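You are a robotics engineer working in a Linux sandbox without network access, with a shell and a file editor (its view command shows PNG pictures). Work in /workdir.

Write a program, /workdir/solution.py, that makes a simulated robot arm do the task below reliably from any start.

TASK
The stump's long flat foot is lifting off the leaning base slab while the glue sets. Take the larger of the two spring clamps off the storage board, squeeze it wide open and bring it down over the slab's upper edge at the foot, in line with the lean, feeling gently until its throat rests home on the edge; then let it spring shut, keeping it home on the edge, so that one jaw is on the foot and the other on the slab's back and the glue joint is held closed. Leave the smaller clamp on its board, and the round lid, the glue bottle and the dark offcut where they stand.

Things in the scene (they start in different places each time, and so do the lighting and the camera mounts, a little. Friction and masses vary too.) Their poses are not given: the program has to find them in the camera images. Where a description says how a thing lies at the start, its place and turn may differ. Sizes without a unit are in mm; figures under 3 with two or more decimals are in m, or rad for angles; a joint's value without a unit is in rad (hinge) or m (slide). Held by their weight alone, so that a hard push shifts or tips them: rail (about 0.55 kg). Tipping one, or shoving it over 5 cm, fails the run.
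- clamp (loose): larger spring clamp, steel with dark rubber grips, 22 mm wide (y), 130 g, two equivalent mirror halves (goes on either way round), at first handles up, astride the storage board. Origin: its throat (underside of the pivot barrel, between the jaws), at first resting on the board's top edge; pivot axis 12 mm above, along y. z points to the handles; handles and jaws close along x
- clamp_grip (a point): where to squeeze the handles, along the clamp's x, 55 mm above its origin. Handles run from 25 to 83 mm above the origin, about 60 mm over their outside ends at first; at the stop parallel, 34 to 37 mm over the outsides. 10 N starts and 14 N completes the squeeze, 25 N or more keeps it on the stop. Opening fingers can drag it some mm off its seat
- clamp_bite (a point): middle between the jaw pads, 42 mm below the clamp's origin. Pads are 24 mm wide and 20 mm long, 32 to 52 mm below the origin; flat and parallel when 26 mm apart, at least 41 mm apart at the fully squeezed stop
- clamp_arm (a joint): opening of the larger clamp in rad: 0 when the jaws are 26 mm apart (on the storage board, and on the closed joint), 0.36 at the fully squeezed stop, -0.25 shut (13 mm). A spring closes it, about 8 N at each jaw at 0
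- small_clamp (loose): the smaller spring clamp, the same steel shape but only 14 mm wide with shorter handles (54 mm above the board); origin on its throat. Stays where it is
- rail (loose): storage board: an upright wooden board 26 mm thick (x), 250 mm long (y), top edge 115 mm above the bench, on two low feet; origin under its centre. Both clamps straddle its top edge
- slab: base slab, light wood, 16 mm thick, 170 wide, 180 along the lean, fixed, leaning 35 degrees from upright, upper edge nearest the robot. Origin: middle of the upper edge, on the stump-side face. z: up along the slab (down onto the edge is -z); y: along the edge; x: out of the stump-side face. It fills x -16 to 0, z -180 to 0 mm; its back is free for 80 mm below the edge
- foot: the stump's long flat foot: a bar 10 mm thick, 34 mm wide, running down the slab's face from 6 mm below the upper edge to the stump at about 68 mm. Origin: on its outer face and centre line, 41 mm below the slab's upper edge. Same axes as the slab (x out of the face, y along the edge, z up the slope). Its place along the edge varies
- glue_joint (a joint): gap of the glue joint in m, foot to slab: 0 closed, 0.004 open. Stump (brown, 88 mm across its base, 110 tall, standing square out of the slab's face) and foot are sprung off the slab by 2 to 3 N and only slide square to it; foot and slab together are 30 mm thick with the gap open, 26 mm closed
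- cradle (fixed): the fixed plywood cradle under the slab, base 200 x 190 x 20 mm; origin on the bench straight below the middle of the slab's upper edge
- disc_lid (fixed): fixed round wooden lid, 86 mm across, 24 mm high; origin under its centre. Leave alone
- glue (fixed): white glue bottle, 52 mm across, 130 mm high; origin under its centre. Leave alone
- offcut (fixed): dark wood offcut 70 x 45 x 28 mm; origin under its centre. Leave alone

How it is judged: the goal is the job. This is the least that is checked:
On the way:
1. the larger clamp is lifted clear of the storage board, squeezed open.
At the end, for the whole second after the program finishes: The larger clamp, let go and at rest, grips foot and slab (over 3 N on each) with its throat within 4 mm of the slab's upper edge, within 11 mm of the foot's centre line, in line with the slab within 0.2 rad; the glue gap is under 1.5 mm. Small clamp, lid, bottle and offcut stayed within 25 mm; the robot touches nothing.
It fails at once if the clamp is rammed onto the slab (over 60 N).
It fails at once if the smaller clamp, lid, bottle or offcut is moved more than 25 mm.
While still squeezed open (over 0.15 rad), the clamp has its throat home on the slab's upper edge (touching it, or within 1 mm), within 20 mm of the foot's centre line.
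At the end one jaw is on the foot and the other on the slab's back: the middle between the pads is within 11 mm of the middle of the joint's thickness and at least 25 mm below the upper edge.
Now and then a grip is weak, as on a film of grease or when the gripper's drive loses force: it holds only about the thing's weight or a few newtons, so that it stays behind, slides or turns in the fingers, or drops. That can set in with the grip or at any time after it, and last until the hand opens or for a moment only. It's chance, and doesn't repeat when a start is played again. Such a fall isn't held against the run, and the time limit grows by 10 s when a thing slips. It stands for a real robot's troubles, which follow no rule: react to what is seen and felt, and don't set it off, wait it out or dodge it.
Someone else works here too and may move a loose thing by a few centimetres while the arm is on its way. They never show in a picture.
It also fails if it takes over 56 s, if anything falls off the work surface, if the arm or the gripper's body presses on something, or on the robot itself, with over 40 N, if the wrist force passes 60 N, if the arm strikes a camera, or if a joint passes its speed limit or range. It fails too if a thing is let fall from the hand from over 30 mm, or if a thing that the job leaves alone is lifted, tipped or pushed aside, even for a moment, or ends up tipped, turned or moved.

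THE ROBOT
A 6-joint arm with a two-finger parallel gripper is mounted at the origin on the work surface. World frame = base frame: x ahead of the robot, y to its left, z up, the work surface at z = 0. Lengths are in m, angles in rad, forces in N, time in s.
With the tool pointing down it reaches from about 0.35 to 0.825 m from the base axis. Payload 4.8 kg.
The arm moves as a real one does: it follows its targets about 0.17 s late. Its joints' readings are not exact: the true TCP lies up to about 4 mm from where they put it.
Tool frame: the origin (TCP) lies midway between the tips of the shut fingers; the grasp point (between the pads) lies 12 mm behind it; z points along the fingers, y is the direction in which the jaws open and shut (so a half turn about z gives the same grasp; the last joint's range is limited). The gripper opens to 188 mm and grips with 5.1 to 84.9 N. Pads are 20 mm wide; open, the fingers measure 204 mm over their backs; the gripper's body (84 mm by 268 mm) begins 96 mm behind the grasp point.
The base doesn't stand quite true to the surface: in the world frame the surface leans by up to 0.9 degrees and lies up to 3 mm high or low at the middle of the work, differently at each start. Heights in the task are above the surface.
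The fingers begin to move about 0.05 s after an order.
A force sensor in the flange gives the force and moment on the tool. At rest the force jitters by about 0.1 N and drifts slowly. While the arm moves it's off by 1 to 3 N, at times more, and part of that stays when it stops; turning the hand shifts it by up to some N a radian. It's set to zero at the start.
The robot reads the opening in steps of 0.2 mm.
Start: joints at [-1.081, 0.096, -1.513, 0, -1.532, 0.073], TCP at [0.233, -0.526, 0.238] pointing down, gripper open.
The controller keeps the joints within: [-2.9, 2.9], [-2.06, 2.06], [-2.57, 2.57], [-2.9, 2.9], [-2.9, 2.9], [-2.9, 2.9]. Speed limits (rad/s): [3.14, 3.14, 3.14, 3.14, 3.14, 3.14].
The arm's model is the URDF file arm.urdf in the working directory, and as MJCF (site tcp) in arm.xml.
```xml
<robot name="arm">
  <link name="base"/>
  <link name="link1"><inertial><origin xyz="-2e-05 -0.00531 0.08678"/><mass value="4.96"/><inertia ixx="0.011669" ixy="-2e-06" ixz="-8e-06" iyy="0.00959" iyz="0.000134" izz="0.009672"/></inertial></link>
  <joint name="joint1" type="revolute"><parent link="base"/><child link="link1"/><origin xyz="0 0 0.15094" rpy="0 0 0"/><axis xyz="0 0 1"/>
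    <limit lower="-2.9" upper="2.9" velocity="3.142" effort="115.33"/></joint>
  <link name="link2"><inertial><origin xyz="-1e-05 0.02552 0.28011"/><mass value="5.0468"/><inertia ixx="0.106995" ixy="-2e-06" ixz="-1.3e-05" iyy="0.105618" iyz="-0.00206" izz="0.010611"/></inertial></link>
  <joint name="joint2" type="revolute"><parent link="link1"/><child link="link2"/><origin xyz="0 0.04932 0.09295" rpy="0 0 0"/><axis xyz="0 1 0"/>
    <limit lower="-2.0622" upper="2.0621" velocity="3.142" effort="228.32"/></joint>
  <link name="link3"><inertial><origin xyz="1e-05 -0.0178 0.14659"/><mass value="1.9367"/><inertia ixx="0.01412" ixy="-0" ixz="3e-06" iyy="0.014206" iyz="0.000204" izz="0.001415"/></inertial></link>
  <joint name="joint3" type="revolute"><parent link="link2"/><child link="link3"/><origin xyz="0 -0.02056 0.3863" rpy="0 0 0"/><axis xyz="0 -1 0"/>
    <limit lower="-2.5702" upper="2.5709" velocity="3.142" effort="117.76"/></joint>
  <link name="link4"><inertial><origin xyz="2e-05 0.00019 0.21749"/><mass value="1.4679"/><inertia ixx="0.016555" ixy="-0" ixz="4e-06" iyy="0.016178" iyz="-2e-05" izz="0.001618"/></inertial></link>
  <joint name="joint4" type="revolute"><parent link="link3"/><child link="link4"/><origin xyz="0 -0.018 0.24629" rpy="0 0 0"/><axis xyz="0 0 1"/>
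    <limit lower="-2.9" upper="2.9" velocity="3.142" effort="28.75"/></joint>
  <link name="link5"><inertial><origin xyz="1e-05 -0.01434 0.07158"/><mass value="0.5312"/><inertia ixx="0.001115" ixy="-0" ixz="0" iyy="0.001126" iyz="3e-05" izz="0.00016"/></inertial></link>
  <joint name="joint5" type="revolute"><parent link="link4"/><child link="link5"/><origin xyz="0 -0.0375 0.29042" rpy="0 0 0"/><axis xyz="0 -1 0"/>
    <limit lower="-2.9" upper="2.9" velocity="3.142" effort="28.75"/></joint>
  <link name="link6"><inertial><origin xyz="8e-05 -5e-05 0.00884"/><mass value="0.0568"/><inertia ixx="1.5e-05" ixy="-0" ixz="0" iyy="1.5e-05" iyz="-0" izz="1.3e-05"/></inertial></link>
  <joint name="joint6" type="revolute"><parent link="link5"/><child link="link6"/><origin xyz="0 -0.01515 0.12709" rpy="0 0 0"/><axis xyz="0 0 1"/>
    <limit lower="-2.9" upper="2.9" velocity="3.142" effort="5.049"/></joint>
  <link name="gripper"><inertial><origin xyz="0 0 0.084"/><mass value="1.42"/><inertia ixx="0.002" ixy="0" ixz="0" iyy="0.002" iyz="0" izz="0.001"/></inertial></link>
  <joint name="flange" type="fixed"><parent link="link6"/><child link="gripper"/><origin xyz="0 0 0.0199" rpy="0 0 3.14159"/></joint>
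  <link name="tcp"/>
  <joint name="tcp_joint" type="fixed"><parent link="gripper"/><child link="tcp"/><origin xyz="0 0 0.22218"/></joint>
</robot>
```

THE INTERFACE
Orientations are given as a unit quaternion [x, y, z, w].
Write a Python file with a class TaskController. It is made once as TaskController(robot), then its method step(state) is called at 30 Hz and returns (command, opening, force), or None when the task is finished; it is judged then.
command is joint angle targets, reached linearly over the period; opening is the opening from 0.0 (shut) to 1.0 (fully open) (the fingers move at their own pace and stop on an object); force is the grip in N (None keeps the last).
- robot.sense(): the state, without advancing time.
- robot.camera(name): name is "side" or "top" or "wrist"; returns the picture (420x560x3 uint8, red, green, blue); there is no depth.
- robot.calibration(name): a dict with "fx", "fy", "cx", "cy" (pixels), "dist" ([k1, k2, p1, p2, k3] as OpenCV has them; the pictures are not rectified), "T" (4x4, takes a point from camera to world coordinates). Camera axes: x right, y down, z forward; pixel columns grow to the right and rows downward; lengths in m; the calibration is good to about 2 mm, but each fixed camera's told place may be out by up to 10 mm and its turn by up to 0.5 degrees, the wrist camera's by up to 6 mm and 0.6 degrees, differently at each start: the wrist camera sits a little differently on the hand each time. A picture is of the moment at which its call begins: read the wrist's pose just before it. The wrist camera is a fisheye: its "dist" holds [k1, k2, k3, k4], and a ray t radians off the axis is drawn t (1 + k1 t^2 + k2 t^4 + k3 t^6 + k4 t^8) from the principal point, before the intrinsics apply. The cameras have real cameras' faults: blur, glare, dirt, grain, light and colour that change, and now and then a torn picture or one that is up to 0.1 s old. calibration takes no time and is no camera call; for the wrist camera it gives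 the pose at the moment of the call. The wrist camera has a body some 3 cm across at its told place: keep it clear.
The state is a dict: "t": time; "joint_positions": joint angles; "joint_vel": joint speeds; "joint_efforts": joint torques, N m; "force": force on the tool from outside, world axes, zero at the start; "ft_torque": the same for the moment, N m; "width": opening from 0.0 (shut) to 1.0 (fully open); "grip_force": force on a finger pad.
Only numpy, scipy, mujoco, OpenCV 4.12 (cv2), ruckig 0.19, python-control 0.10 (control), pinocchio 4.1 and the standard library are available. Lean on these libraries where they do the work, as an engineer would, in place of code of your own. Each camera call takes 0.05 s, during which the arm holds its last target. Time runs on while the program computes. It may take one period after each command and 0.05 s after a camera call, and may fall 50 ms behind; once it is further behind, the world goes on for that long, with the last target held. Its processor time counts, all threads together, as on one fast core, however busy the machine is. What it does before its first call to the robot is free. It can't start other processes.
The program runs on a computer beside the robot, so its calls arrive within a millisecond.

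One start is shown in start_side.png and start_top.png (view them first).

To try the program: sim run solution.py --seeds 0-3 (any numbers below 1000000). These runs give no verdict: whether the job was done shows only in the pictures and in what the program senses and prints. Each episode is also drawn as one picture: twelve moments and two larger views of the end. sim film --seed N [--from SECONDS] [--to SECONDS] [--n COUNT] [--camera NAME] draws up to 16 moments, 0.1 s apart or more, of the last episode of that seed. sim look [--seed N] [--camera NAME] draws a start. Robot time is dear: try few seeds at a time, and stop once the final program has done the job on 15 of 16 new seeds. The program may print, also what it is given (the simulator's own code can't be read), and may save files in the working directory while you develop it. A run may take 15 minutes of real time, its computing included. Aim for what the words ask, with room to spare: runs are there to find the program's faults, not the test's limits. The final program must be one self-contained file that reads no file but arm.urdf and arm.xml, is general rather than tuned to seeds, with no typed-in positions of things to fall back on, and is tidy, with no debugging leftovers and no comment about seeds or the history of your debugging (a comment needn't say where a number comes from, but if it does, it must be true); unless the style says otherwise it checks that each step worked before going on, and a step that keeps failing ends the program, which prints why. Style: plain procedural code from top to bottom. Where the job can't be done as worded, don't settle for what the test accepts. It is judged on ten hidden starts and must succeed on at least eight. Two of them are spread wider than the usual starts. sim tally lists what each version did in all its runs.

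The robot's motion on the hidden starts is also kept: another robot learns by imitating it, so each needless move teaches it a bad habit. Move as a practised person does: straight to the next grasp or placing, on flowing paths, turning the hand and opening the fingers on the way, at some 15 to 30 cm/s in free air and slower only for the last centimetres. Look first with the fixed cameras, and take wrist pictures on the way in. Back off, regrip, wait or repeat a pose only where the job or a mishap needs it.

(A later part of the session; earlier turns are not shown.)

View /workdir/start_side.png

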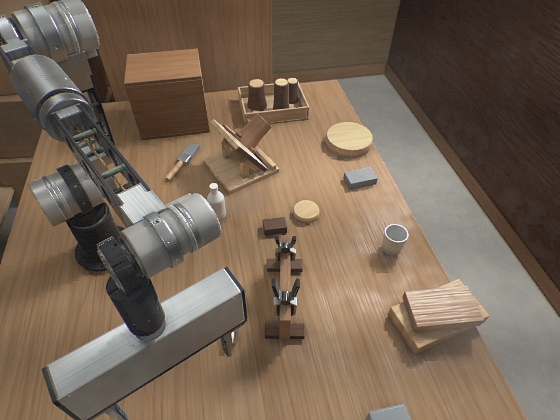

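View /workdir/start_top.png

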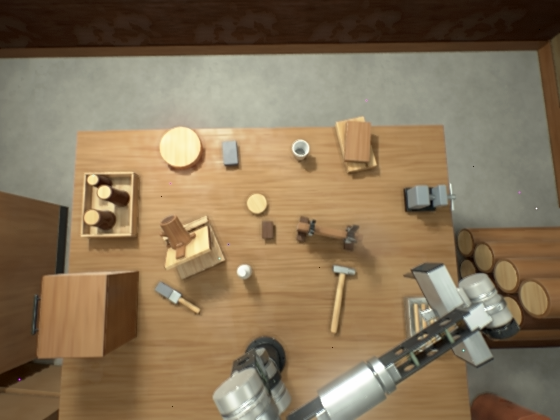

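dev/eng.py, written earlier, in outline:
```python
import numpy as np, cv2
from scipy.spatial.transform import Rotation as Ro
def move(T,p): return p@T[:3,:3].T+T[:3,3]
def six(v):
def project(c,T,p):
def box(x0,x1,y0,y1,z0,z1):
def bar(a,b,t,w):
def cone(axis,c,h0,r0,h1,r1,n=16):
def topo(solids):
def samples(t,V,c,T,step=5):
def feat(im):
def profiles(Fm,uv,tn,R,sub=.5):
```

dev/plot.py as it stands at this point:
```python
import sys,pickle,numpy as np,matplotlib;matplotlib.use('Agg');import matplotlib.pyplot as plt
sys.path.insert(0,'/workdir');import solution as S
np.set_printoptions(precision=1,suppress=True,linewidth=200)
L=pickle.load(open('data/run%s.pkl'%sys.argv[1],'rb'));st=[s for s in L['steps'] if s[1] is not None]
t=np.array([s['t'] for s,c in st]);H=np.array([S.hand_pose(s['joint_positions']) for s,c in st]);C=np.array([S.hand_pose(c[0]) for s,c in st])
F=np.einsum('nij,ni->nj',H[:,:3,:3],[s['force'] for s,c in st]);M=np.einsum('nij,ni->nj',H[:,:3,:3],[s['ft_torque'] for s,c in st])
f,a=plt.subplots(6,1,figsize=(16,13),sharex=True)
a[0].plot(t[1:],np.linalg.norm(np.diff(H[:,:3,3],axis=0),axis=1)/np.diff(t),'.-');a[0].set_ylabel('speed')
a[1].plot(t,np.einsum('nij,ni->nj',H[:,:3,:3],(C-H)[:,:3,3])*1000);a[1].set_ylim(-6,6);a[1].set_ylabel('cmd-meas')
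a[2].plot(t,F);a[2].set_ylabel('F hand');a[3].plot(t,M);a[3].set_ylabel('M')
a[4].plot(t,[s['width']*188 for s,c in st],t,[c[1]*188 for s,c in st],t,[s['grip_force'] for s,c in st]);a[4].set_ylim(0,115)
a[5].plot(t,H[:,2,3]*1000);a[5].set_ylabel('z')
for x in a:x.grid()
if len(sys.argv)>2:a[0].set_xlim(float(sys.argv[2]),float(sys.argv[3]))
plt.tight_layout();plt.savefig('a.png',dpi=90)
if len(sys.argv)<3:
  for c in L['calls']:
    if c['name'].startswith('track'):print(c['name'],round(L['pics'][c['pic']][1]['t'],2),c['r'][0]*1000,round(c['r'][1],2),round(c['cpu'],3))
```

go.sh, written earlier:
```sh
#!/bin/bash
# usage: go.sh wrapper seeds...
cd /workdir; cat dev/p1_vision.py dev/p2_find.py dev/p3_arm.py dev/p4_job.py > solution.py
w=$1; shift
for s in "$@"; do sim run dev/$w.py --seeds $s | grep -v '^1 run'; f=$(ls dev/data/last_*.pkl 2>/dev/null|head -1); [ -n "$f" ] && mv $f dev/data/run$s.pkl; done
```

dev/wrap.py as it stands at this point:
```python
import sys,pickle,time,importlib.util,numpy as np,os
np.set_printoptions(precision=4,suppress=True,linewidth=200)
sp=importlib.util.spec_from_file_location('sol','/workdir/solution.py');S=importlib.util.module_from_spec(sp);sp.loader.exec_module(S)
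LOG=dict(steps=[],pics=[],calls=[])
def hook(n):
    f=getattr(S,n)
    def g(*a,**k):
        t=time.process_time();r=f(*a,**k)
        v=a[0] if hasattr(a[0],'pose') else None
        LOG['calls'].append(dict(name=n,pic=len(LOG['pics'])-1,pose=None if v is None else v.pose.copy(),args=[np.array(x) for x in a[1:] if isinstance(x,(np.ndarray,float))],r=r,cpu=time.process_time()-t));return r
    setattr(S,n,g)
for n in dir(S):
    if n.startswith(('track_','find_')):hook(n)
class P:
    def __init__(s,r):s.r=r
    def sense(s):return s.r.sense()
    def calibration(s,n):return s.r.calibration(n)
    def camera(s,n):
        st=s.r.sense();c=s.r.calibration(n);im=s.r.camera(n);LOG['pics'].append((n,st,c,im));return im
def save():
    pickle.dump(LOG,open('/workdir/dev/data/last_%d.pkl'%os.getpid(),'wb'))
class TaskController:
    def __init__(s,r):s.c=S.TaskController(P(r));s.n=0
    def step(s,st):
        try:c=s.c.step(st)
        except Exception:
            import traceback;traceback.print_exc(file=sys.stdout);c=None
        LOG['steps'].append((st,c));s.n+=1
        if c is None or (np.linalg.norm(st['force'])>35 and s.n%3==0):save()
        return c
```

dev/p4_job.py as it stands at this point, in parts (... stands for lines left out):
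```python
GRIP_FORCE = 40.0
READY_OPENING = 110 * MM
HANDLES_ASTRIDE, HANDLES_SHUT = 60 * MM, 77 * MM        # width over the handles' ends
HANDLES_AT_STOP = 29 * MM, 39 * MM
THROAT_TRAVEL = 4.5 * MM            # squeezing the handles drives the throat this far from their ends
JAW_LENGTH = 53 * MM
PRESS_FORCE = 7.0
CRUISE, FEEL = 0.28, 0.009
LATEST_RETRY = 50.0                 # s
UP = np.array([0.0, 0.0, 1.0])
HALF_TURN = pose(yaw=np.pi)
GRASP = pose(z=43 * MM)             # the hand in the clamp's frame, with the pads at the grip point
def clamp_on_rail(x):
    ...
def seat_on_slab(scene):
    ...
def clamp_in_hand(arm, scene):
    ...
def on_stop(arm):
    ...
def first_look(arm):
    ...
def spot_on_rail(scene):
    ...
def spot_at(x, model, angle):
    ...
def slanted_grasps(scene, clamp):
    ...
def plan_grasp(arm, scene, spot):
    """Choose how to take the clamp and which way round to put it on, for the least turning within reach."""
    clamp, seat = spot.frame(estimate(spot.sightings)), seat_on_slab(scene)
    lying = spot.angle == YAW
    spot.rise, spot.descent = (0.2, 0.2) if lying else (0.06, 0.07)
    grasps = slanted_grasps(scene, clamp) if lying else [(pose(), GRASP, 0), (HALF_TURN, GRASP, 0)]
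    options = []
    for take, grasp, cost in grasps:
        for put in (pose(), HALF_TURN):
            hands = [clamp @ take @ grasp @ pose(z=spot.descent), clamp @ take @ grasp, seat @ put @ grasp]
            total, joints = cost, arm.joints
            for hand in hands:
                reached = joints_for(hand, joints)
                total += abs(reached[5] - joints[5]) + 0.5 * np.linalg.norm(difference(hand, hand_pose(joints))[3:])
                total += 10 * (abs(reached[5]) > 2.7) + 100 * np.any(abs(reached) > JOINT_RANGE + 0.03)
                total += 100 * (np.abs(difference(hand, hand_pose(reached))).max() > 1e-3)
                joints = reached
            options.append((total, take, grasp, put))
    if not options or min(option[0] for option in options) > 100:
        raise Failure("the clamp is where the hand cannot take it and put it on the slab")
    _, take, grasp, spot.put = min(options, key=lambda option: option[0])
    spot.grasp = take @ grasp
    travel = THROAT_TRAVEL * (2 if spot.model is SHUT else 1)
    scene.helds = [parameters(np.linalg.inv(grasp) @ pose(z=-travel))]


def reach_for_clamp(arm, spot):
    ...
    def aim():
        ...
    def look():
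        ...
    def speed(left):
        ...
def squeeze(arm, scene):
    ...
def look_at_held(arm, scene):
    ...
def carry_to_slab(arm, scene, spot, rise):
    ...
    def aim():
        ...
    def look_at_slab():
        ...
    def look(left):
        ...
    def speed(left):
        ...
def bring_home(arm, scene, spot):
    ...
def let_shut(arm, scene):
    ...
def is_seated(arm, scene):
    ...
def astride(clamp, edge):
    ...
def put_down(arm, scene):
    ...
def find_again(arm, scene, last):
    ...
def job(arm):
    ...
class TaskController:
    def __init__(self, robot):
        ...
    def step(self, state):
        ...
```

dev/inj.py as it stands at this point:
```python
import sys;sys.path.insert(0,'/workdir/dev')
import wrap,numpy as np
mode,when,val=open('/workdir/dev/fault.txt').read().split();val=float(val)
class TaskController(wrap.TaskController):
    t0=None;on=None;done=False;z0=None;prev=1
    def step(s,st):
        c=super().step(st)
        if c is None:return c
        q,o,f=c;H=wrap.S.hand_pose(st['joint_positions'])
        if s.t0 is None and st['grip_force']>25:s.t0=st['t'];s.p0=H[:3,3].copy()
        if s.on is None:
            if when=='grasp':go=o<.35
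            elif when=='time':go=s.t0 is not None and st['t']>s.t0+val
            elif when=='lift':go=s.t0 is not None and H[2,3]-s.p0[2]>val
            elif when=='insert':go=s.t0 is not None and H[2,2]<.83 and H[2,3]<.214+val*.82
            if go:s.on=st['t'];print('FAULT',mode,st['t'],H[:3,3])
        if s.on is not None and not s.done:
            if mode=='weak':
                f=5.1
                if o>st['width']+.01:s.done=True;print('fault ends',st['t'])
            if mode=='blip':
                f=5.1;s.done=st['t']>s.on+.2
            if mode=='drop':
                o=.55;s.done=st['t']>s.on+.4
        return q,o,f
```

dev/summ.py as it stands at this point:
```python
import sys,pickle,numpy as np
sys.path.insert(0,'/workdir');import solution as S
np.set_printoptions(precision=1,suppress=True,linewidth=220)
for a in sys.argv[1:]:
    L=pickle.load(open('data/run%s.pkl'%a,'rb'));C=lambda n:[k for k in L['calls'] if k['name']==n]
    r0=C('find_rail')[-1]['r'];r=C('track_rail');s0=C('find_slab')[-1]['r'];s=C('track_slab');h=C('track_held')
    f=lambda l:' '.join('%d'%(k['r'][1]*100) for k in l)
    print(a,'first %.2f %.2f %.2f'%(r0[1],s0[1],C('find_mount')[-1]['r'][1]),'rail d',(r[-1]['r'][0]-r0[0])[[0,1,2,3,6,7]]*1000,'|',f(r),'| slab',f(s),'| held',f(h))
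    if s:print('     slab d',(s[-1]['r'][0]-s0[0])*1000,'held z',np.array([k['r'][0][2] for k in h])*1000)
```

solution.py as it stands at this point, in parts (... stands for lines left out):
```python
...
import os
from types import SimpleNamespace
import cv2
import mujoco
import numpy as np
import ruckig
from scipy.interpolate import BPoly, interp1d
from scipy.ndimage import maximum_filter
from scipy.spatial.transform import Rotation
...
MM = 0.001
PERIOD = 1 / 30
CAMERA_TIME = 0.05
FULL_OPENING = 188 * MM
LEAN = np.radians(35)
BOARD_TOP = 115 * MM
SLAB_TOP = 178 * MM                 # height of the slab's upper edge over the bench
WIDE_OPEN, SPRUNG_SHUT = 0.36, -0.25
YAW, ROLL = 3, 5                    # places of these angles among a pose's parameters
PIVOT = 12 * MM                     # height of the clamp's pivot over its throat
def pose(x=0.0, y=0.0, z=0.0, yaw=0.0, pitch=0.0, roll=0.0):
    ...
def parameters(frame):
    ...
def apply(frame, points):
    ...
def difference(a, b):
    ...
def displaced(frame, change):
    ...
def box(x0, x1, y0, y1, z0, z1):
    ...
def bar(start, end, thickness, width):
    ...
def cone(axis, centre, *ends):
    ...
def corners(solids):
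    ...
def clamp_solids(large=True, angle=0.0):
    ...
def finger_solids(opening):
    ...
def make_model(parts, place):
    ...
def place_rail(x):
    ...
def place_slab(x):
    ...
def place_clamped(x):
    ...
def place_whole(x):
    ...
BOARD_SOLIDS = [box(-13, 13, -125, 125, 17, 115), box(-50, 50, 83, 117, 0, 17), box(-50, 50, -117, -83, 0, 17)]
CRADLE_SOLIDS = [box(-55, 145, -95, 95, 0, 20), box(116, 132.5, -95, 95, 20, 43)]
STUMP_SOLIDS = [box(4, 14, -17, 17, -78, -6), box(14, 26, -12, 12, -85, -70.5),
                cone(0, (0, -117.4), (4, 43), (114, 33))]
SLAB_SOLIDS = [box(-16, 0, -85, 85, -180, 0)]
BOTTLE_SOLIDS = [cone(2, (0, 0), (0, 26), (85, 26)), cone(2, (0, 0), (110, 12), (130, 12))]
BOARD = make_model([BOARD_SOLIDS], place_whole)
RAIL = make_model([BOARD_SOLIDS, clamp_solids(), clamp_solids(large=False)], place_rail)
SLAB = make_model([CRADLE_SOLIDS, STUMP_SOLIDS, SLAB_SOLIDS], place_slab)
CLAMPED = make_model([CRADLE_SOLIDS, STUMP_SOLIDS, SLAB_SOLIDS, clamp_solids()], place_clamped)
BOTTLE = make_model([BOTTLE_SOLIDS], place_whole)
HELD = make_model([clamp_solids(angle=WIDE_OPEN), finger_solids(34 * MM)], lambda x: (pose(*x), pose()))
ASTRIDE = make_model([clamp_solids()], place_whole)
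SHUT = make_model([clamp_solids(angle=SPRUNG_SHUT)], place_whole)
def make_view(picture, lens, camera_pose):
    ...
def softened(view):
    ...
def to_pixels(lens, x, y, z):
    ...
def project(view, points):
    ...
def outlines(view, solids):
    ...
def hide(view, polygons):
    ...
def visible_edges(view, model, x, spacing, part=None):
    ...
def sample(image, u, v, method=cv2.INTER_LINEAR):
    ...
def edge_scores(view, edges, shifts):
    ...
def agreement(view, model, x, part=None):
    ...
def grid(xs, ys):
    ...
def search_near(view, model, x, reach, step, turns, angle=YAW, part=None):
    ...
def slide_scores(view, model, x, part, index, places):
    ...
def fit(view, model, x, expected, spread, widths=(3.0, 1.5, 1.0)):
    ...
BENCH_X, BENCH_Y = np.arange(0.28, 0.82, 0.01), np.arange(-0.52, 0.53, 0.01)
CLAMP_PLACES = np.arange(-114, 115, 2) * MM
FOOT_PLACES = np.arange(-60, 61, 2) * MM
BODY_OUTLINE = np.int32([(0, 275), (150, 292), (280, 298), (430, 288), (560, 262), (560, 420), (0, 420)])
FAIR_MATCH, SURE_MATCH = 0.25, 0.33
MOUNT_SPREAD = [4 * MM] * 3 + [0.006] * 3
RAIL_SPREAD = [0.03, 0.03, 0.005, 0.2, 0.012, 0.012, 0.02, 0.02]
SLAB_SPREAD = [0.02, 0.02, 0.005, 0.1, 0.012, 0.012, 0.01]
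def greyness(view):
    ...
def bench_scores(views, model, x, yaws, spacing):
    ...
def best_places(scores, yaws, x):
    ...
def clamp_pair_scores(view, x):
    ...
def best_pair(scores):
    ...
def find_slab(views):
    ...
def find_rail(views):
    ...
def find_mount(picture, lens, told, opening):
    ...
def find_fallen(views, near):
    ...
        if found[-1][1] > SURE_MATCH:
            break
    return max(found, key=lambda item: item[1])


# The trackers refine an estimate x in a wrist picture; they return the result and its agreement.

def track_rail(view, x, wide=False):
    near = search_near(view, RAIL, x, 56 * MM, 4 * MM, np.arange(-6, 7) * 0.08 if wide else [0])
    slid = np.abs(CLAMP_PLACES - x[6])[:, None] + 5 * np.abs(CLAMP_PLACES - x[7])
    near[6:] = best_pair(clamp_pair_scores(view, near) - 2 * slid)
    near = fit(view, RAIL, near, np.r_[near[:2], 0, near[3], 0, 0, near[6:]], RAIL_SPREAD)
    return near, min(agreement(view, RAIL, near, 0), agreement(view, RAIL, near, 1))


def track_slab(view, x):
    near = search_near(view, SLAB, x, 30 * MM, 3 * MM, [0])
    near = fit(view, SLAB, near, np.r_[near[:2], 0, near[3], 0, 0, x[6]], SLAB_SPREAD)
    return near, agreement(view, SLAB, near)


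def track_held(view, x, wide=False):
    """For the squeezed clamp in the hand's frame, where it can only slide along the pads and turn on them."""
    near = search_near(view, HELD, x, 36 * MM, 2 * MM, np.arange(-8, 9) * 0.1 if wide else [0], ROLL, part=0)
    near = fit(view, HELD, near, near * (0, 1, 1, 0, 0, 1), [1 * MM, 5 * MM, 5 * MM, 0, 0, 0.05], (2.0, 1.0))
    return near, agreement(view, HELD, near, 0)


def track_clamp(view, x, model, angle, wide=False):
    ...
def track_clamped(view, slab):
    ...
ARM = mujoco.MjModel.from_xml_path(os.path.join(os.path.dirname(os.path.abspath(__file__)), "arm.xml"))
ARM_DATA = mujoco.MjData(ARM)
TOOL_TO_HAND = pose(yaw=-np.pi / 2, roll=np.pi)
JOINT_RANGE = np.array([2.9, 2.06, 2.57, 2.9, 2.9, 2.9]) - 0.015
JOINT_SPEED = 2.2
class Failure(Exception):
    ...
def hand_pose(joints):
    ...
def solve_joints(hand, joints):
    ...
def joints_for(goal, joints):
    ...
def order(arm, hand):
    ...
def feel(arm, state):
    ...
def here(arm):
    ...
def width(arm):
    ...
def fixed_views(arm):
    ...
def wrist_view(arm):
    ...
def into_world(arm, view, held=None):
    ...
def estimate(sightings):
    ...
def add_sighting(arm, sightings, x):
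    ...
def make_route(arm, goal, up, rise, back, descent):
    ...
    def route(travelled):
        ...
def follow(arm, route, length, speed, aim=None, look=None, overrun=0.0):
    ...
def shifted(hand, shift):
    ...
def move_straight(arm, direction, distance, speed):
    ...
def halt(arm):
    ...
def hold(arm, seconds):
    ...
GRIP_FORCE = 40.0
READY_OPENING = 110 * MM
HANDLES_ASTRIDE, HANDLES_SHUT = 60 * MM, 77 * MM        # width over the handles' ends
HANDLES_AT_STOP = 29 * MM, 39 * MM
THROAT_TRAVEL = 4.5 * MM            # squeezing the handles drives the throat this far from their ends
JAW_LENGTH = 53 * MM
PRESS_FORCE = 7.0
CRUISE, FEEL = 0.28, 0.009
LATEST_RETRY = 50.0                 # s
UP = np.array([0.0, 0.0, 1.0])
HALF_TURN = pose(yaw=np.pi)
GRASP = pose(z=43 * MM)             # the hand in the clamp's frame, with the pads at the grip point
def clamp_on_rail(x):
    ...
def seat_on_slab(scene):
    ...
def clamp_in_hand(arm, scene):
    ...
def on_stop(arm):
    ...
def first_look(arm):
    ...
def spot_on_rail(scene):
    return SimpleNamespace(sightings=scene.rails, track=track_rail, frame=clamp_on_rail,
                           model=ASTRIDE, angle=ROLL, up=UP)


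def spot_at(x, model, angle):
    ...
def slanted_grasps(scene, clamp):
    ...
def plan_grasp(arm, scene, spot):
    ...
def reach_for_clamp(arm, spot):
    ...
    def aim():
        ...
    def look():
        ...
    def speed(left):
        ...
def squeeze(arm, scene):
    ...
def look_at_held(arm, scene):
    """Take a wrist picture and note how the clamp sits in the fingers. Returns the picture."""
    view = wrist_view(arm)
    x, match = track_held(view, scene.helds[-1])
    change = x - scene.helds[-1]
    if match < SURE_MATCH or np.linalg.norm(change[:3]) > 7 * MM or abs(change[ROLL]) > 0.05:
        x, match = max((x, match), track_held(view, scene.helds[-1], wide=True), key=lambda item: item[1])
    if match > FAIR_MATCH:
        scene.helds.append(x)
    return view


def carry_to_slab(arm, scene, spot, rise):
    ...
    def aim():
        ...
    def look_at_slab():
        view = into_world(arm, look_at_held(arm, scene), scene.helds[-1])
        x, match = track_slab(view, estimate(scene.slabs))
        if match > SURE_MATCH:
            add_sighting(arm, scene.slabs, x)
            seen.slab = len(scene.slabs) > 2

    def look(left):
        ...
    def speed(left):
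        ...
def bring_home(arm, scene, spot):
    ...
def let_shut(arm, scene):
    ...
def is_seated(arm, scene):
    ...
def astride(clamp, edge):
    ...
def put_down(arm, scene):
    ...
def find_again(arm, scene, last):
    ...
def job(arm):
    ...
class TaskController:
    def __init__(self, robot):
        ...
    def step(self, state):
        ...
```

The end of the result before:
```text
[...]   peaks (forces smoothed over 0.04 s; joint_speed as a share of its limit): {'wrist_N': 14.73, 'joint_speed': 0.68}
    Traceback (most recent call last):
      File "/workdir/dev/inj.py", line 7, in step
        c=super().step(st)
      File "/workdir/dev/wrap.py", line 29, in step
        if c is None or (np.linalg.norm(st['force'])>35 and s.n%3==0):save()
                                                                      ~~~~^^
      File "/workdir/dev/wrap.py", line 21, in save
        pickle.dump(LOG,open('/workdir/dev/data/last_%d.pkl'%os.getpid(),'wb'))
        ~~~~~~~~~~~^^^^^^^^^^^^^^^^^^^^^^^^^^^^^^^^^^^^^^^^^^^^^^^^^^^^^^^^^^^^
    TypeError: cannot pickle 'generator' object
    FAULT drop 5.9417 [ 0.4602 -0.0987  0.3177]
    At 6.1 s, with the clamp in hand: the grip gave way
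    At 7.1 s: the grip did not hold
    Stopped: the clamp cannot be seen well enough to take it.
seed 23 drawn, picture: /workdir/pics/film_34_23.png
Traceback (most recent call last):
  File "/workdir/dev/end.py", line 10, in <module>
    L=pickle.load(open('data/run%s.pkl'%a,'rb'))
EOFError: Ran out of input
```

```bash
cd /workdir/dev; sed -i "s/if n.startswith(('track_','find_')):hook(n)/if n.startswith(('track_','find_')) and n!='find_again':hook(n)/" wrap.py; cd ..; sim film --seed 21 --from 6.8 --to 14.3 --n 16 --camera side
```

View /workdir/pics/film_34_23.png

```text
picture: /workdir/pics/part_0_21.png
```

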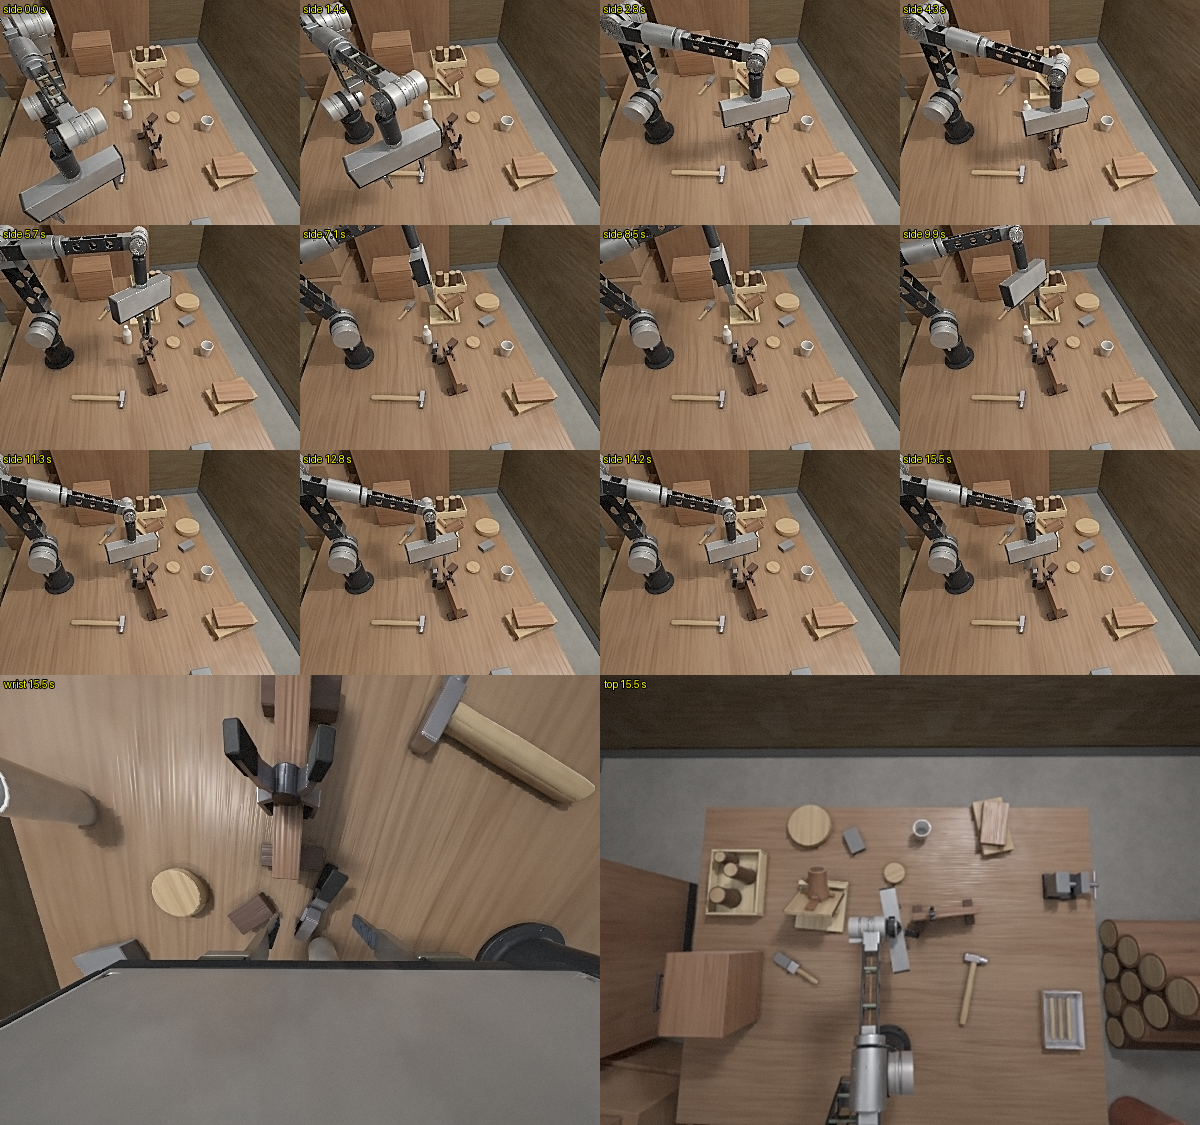

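```bash
cd /workdir/dev; python3 - <<'E'
s=open('p4_job.py').read()
s=s.replace('''            for hand in hands:
''','''            for hand, weight in zip(hands, (0.5, 0.5, 1.5)):           # better to turn with an empty hand
''').replace("total += abs(reached[5] - joints[5]) + 0.5 * np.linalg.norm(difference(hand, hand_pose(joints))[3:])","total += abs(reached[5] - joints[5]) + weight * np.linalg.norm(difference(hand, hand_pose(joints))[3:])")
open('p4_job.py','w').write(s)
s=open('inj.py').read()
s=s.replace("o=.55;s.done=st['t']>s.on+.4","o=.5;s.done=st['t']>s.on+.22")
open('inj.py','w').write(s)
E
run(){ echo "== $1 $2 $3"; echo $1 $2 $3 > fault.txt; ./go.sh inj $4 | grep -v printed; }; run drop time 1.3 4; run drop time 1.7 12;  run drop time 1.3 15
cat > calls.py <<'E'
import sys,pickle,numpy as np
np.set_printoptions(precision=1,suppress=True,linewidth=220)
L=pickle.load(open('data/run%s.pkl'%sys.argv[1],'rb'))
for c in L['calls']:
    t=L['pics'][c['pic']][1]['t']
    if t>float(sys.argv[2]) and (len(sys.argv)<4 or t<float(sys.argv[3])):print(c['pic'],c['name'],round(t,2),c['r'][0]*1000,round(c['r'][1],2),round(c['cpu'],3))
E
for s in 4 12 15; do python3 calls.py $s 0 | grep -e clamp -e fallen | head -16;echo; done
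```

```text
== drop time 1.3
seed 4: ran (21.63 s, 2.87 s of it while the program computed)
  peaks (forces smoothed over 0.04 s; joint_speed as a share of its limit): {'wrist_N': 33.97, 'joint_speed': 0.71}
    FAULT drop 5.65 [ 0.5664 -0.2828  0.2978]
    At 5.8 s, with the clamp in hand: the grip gave way
    At 6.5 s: the grip did not hold
    At 12.0 s: the hand met something on its way to the clamp
    At 14.5 s: the hand met something on its way to the clamp
    At 16.9 s: the hand met something on its way to the clamp
    At 19.4 s: the hand met something on its way to the clamp
    Stopped: after five tries, the hand met something on its way to the clamp.
seed 4 drawn, picture: /workdir/pics/film_35_4.png
== drop time 1.7
seed 12: ran (18.72 s, 0.78 s of it while the program computed)
  peaks (forces smoothed over 0.04 s; joint_speed as a share of its limit): {'wrist_N': 17.77, 'joint_speed': 0.68}
    FAULT drop 7.4667 [0.398  0.0118 0.3216]
    At 7.6 s, with the clamp in hand: the grip gave way
    At 8.3 s: the grip did not hold
    Stopped: the clamp cannot be seen well enough to take it.
seed 12 drawn, picture: /workdir/pics/film_36_12.png
== drop time 1.3
seed 15: ran (33.74 s, 0.91 s of it while the program computed)
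  peaks (forces smoothed over 0.04 s; joint_speed as a share of its limit): {'wrist_N': 18.26, 'joint_speed': 0.74}
    FAULT drop 5.6583 [ 0.5268 -0.2275  0.2964]
    At 5.8 s, with the clamp in hand: the grip gave way
    At 6.5 s: the grip did not hold
    At 20.2 s: the clamp does not sit right on the slab
    At 22.1 s: the hand met something on its way to the clamp
    At 24.0 s: the hand met something on its way to the clamp
    Done: the clamp is home on the slab's edge, over the foot.
seed 15 drawn, picture: /workdir/pics/film_37_15.png
13 track_clamp 6.05 [ -0.5 -45.8 -82.6   5.9   5.4  67.6] 0.19 0.044
16 track_clamp 8.2 [  590.7   -85.     11.3   191.1    -7.9 -1567.5] 0.54 0.008
16 find_fallen 8.2 [  590.7   -85.     11.3   191.1    -7.9 -1567.5] 0.54 0.248
17 track_clamp 9.9 [  591.2   -87.4    10.9   201.6    -6.5 -1575.6] 0.43 0.008
18 track_clamp 10.12 [  591.5   -88.6    10.8   203.5    -4.8 -1578.7] 0.44 0.008
19 track_clamp 10.33 [  591.5   -89.2    10.6   199.5    -0.5 -1582.7] 0.42 0.012
20 track_clamp 10.55 [  591.4   -86.5     6.6   196.4    -0.3 -1577.8] 0.38 0.012
21 track_clamp 10.77 [  590.8   -89.6     7.2   192.9     6.2 -1577. ] 0.39 0.012
22 track_clamp 10.98 [  592.6   -91.8    10.2   188.5    12.  -1593.5] 0.36 0.012
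23 track_clamp 11.2 [  592.    -92.7     9.9   175.6    17.4 -1595.8] 0.36 0.012
26 track_clamp 12.35 [  591.9   -87.3    12.1   198.4     6.5 -1580.3] 0.39 0.008
26 find_fallen 12.35 [  591.9   -87.3    12.1   198.4     6.5 -1580.3] 0.39 0.66
27 track_clamp 13.04 [  591.1   -86.3    12.2   190.3     8.7 -1573.5] 0.39 0.012
28 track_clamp 13.26 [  591.    -86.2    12.    192.2    11.7 -1570.7] 0.38 0.008
29 track_clamp 13.47 [  591.6   -87.8    11.6   190.9    15.7 -1579.5] 0.38 0.008
30 track_clamp 13.69 [  592.2   -91.3     8.7   182.4    12.4 -1576.5] 0.38 0.012

13 track_clamp 7.87 [  1.2   7.1 -91.5   4.9   1.3 243.3] 0.18 0.055
16 track_clamp 10.02 [  180.8  -278.7    12.6  1163.     -0.4 -1569.7] 0.25 0.008
16 track_clamp 10.02 [  148.8  -261.1    12.4  4782.7    -1.  -1571.1] 0.44 0.004
16 find_fallen 10.02 [  148.8  -261.1    12.4  4782.7    -1.  -1571.1] 0.44 0.387
17 track_clamp 11.6 [  148.9  -274.     13.3  4701.6     0.4 -1572.5] 0.24 0.011
18 track_clamp 11.82 [  148.7  -273.6    12.4  4902.1     0.  -1571.1] 0.23 0.012
19 track_clamp 12.03 [  150.5  -273.5    12.1  4893.9     0.  -1571.8] 0.23 0.012
20 track_clamp 12.25 [  163.4  -286.8    13.1  4286.      2.3 -1572.3] 0.24 0.043
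21 track_clamp 12.47 [  151.1  -284.1    12.8  4288.7     0.8 -1572.1] 0.23 0.048
22 track_clamp 12.68 [  166.9  -287.6    12.1  4285.4     4.  -1571. ] 0.22 0.044
23 track_clamp 12.9 [  194.7  -294.8     9.   4395.8    -4.7 -1570.5] 0.2 0.064
24 track_clamp 13.12 [  151.6  -284.5    13.1  4291.2     2.1 -1572.4] 0.2 0.072
25 track_clamp 13.33 [  151.1  -284.5    12.   4289.1     0.8 -1572.2] 0.2 0.068
26 track_clamp 13.55 [  150.5  -284.3    12.9  4289.6     1.8 -1572.1] 0.19 0.067
27 track_clamp 13.77 [  194.2  -294.6     8.6  4398.5    -3.8 -1572.1] 0.22 0.071
28 track_clamp 13.98 [  151.6  -284.6    12.2  4288.9     1.2 -1572. ] 0.2 0.071

13 track_clamp 6.06 [ -0.2 -21.9 -84.1   5.3  -1.8 159.3] 0.25 0.054
16 track_clamp 8.21 [  590.9   -26.1    11.8   167.     -4.2 -1568.5] 0.5 0.008
16 find_fallen 8.21 [  590.9   -26.1    11.8   167.     -4.2 -1568.5] 0.5 0.269
17 track_clamp 9.56 [  591.4   -23.     10.7   161.9     1.7 -1568.8] 0.55 0.012
18 track_clamp 9.78 [  596.8   -20.1     9.3   105.7    10.  -1570.7] 0.59 0.008
19 track_clamp 9.99 [  592.    -21.7     9.6   169.6    26.1 -1574.1] 0.62 0.008
20 track_clamp 10.21 [  592.9   -20.3    10.2   163.6    31.  -1573.8] 0.54 0.012
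21 track_clamp 10.43 [  593.    -21.8     7.5   170.1    35.  -1568.7] 0.65 0.012
22 track_clamp 10.64 [  593.2   -22.6     7.7   170.7    33.1 -1559.4] 0.65 0.012
23 track_clamp 10.86 [  593.4   -22.6     7.7   172.1    27.1 -1549.5] 0.64 0.016
37 track_clamped 20.18 [  0.1 -12.6   0.2  18.2  -0.5  -1.5] 0.69 0.036
38 track_clamp 20.56 [ 511.7  305.   176.2 -116.7 -601.6  -12. ] 0.59 0.047
38 track_clamp 20.56 [ 516.5  373.9  185.9 -118.  -614.4  472.9] 0.33 0.052
39 track_clamp 20.7 [ 511.8  306.2  176.3 -117.9 -602.9   -9.6] 0.6 0.016
40 track_clamp 20.92 [ 511.6  306.2  176.2 -115.3 -601.    -9.8] 0.6 0.012
41 track_clamp 21.13 [ 511.2  306.2  175.5 -115.5 -601.7   -8.3] 0.42 0.016
```

```bash
cd /workdir/dev; cat > ov2.py <<'E'
import sys,pickle,numpy as np,cv2
sys.path.insert(0,'/workdir');import solution as S
from eng import draw
o=[]
for a in sys.argv[1:]:
    r,i=a.split(':');L=pickle.load(open('data/run%s.pkl'%r,'rb'));i=int(i)%len(L['pics']);n,st,c,im=L['pics'][i];U=[np.zeros((0,2))];T=[np.zeros((0,2))]
    for cl in L['calls']:
        m={'track_rail':S.RAIL,'track_slab':S.SLAB,'track_held':S.HELD,'track_clamp':S.SHUT}.get(cl['name'])
        if cl['pic']==i and m is not None and n=='wrist':
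            v=S.make_view(im,c,cl['pose']);e=S.visible_edges(v,m,cl['r'][0],7);U.append(e.pixel);T.append(e.along)
    k=draw(im,np.vstack(U),np.vstack(T),(150,70,450,320),2,min(2,130/im[70:320,150:450].mean()));cv2.putText(k,'%s %s %.2f'%(a,n,st['t']),(4,16),0,.6,(0,255,255),2);o.append(k)
while len(o)%3:o.append(o[0]*0)
cv2.imwrite('b.png',np.vstack([np.hstack(o[i:i+3]) for i in range(0,len(o),3)]))
E
python3 ov2.py 4:14 4:20 4:23 12:14 12:15 12:16 15:23 15:26 15:36; python3 calls.py 15 11 21.5|cut -c1-110; python3 plot.py 15 9 26
```

View /workdir/dev/b.png

View /workdir/dev/a.png

```text
24 track_held 12.68 [   -0.4   -91.7   -14.9     0.      0.  -1587.7] 0.46 0.016
24 track_held 12.68 [   -0.4   -91.7   -14.9     0.      0.  -1587.7] 0.46 0.108
25 track_held 12.91 [   -0.5   -91.8   -18.3     0.      0.  -1585.3] 0.46 0.016
26 track_held 13.12 [   -0.4   -90.1   -20.2     0.      0.  -1588.5] 0.42 0.019
27 track_held 13.34 [   -0.5   -90.    -19.6     0.      0.  -1595.6] 0.41 0.017
28 track_held 13.56 [   -0.5   -89.2   -18.3     0.      0.  -1594.5] 0.4 0.016
29 track_held 14.64 [   -0.8   -89.5   -20.      0.      0.  -1612.5] 0.4 0.016
29 track_slab 14.64 [ 508.9  340.4    2.9 -121.9   -1.1    1.1    9.5] 0.17 0.012
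30 track_held 14.86 [   -0.2   -88.9   -14.8     0.      0.  -1610.9] 0.4 0.016
30 track_slab 14.86 [ 514.1  317.3   -3.2 -105.2   -2.7    1.4   20. ] 0.48 0.008
31 track_held 15.07 [   -0.3   -89.9   -14.5     0.      0.  -1585.8] 0.44 0.019
31 track_slab 15.07 [ 518.4  355.2   -8.  -150.3   -5.9    0.    17.1] 0.47 0.008
32 track_held 15.29 [   -0.4   -89.6   -14.9     0.      0.  -1581.5] 0.44 0.015
32 track_slab 15.29 [ 516.2  323.2   -2.4 -111.8    6.5    3.1   10.1] 0.48 0.008
33 track_held 15.51 [   -0.4   -89.8   -14.7     0.      0.  -1583.3] 0.44 0.016
33 track_slab 15.51 [ 516.1  322.3   -2.5 -114.2    7.4    2.8    9.6] 0.62 0.012
34 track_held 15.72 [   -0.3   -90.    -14.2     0.      0.  -1578.4] 0.44 0.016
34 track_slab 15.72 [ 515.9  322.2   -2.5 -114.9   10.     3.9   10.4] 0.69 0.008
35 track_held 15.94 [   -0.3   -90.    -14.5     0.      0.  -1580.5] 0.44 0.017
35 track_slab 15.94 [ 517.   318.8   -2.9 -115.3    7.4    7.2    6.8] 0.56 0.012
36 track_held 16.16 [   -0.4   -89.9   -14.4     0.      0.  -1579.8] 0.42 0.016
36 track_slab 16.16 [ 515.4  320.6   -0.8 -114.5    8.1    1.8    5.2] 0.55 0.012
37 track_clamped 20.18 [  0.1 -12.6   0.2  18.2  -0.5  -1.5] 0.69 0.036
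38 track_clamp 20.56 [ 511.7  305.   176.2 -116.7 -601.6  -12. ] 0.59 0.047
38 track_clamp 20.56 [ 516.5  373.9  185.9 -118.  -614.4  472.9] 0.33 0.052
39 track_clamp 20.7 [ 511.8  306.2  176.3 -117.9 -602.9   -9.6] 0.6 0.016
40 track_clamp 20.92 [ 511.6  306.2  176.2 -115.3 -601.    -9.8] 0.6 0.012
41 track_clamp 21.13 [ 511.2  306.2  175.5 -115.5 -601.7   -8.3] 0.42 0.016
42 track_clamp 21.35 [ 510.2  304.9  174.4 -122.2 -600.5  -20.7] 0.34 0.016
```

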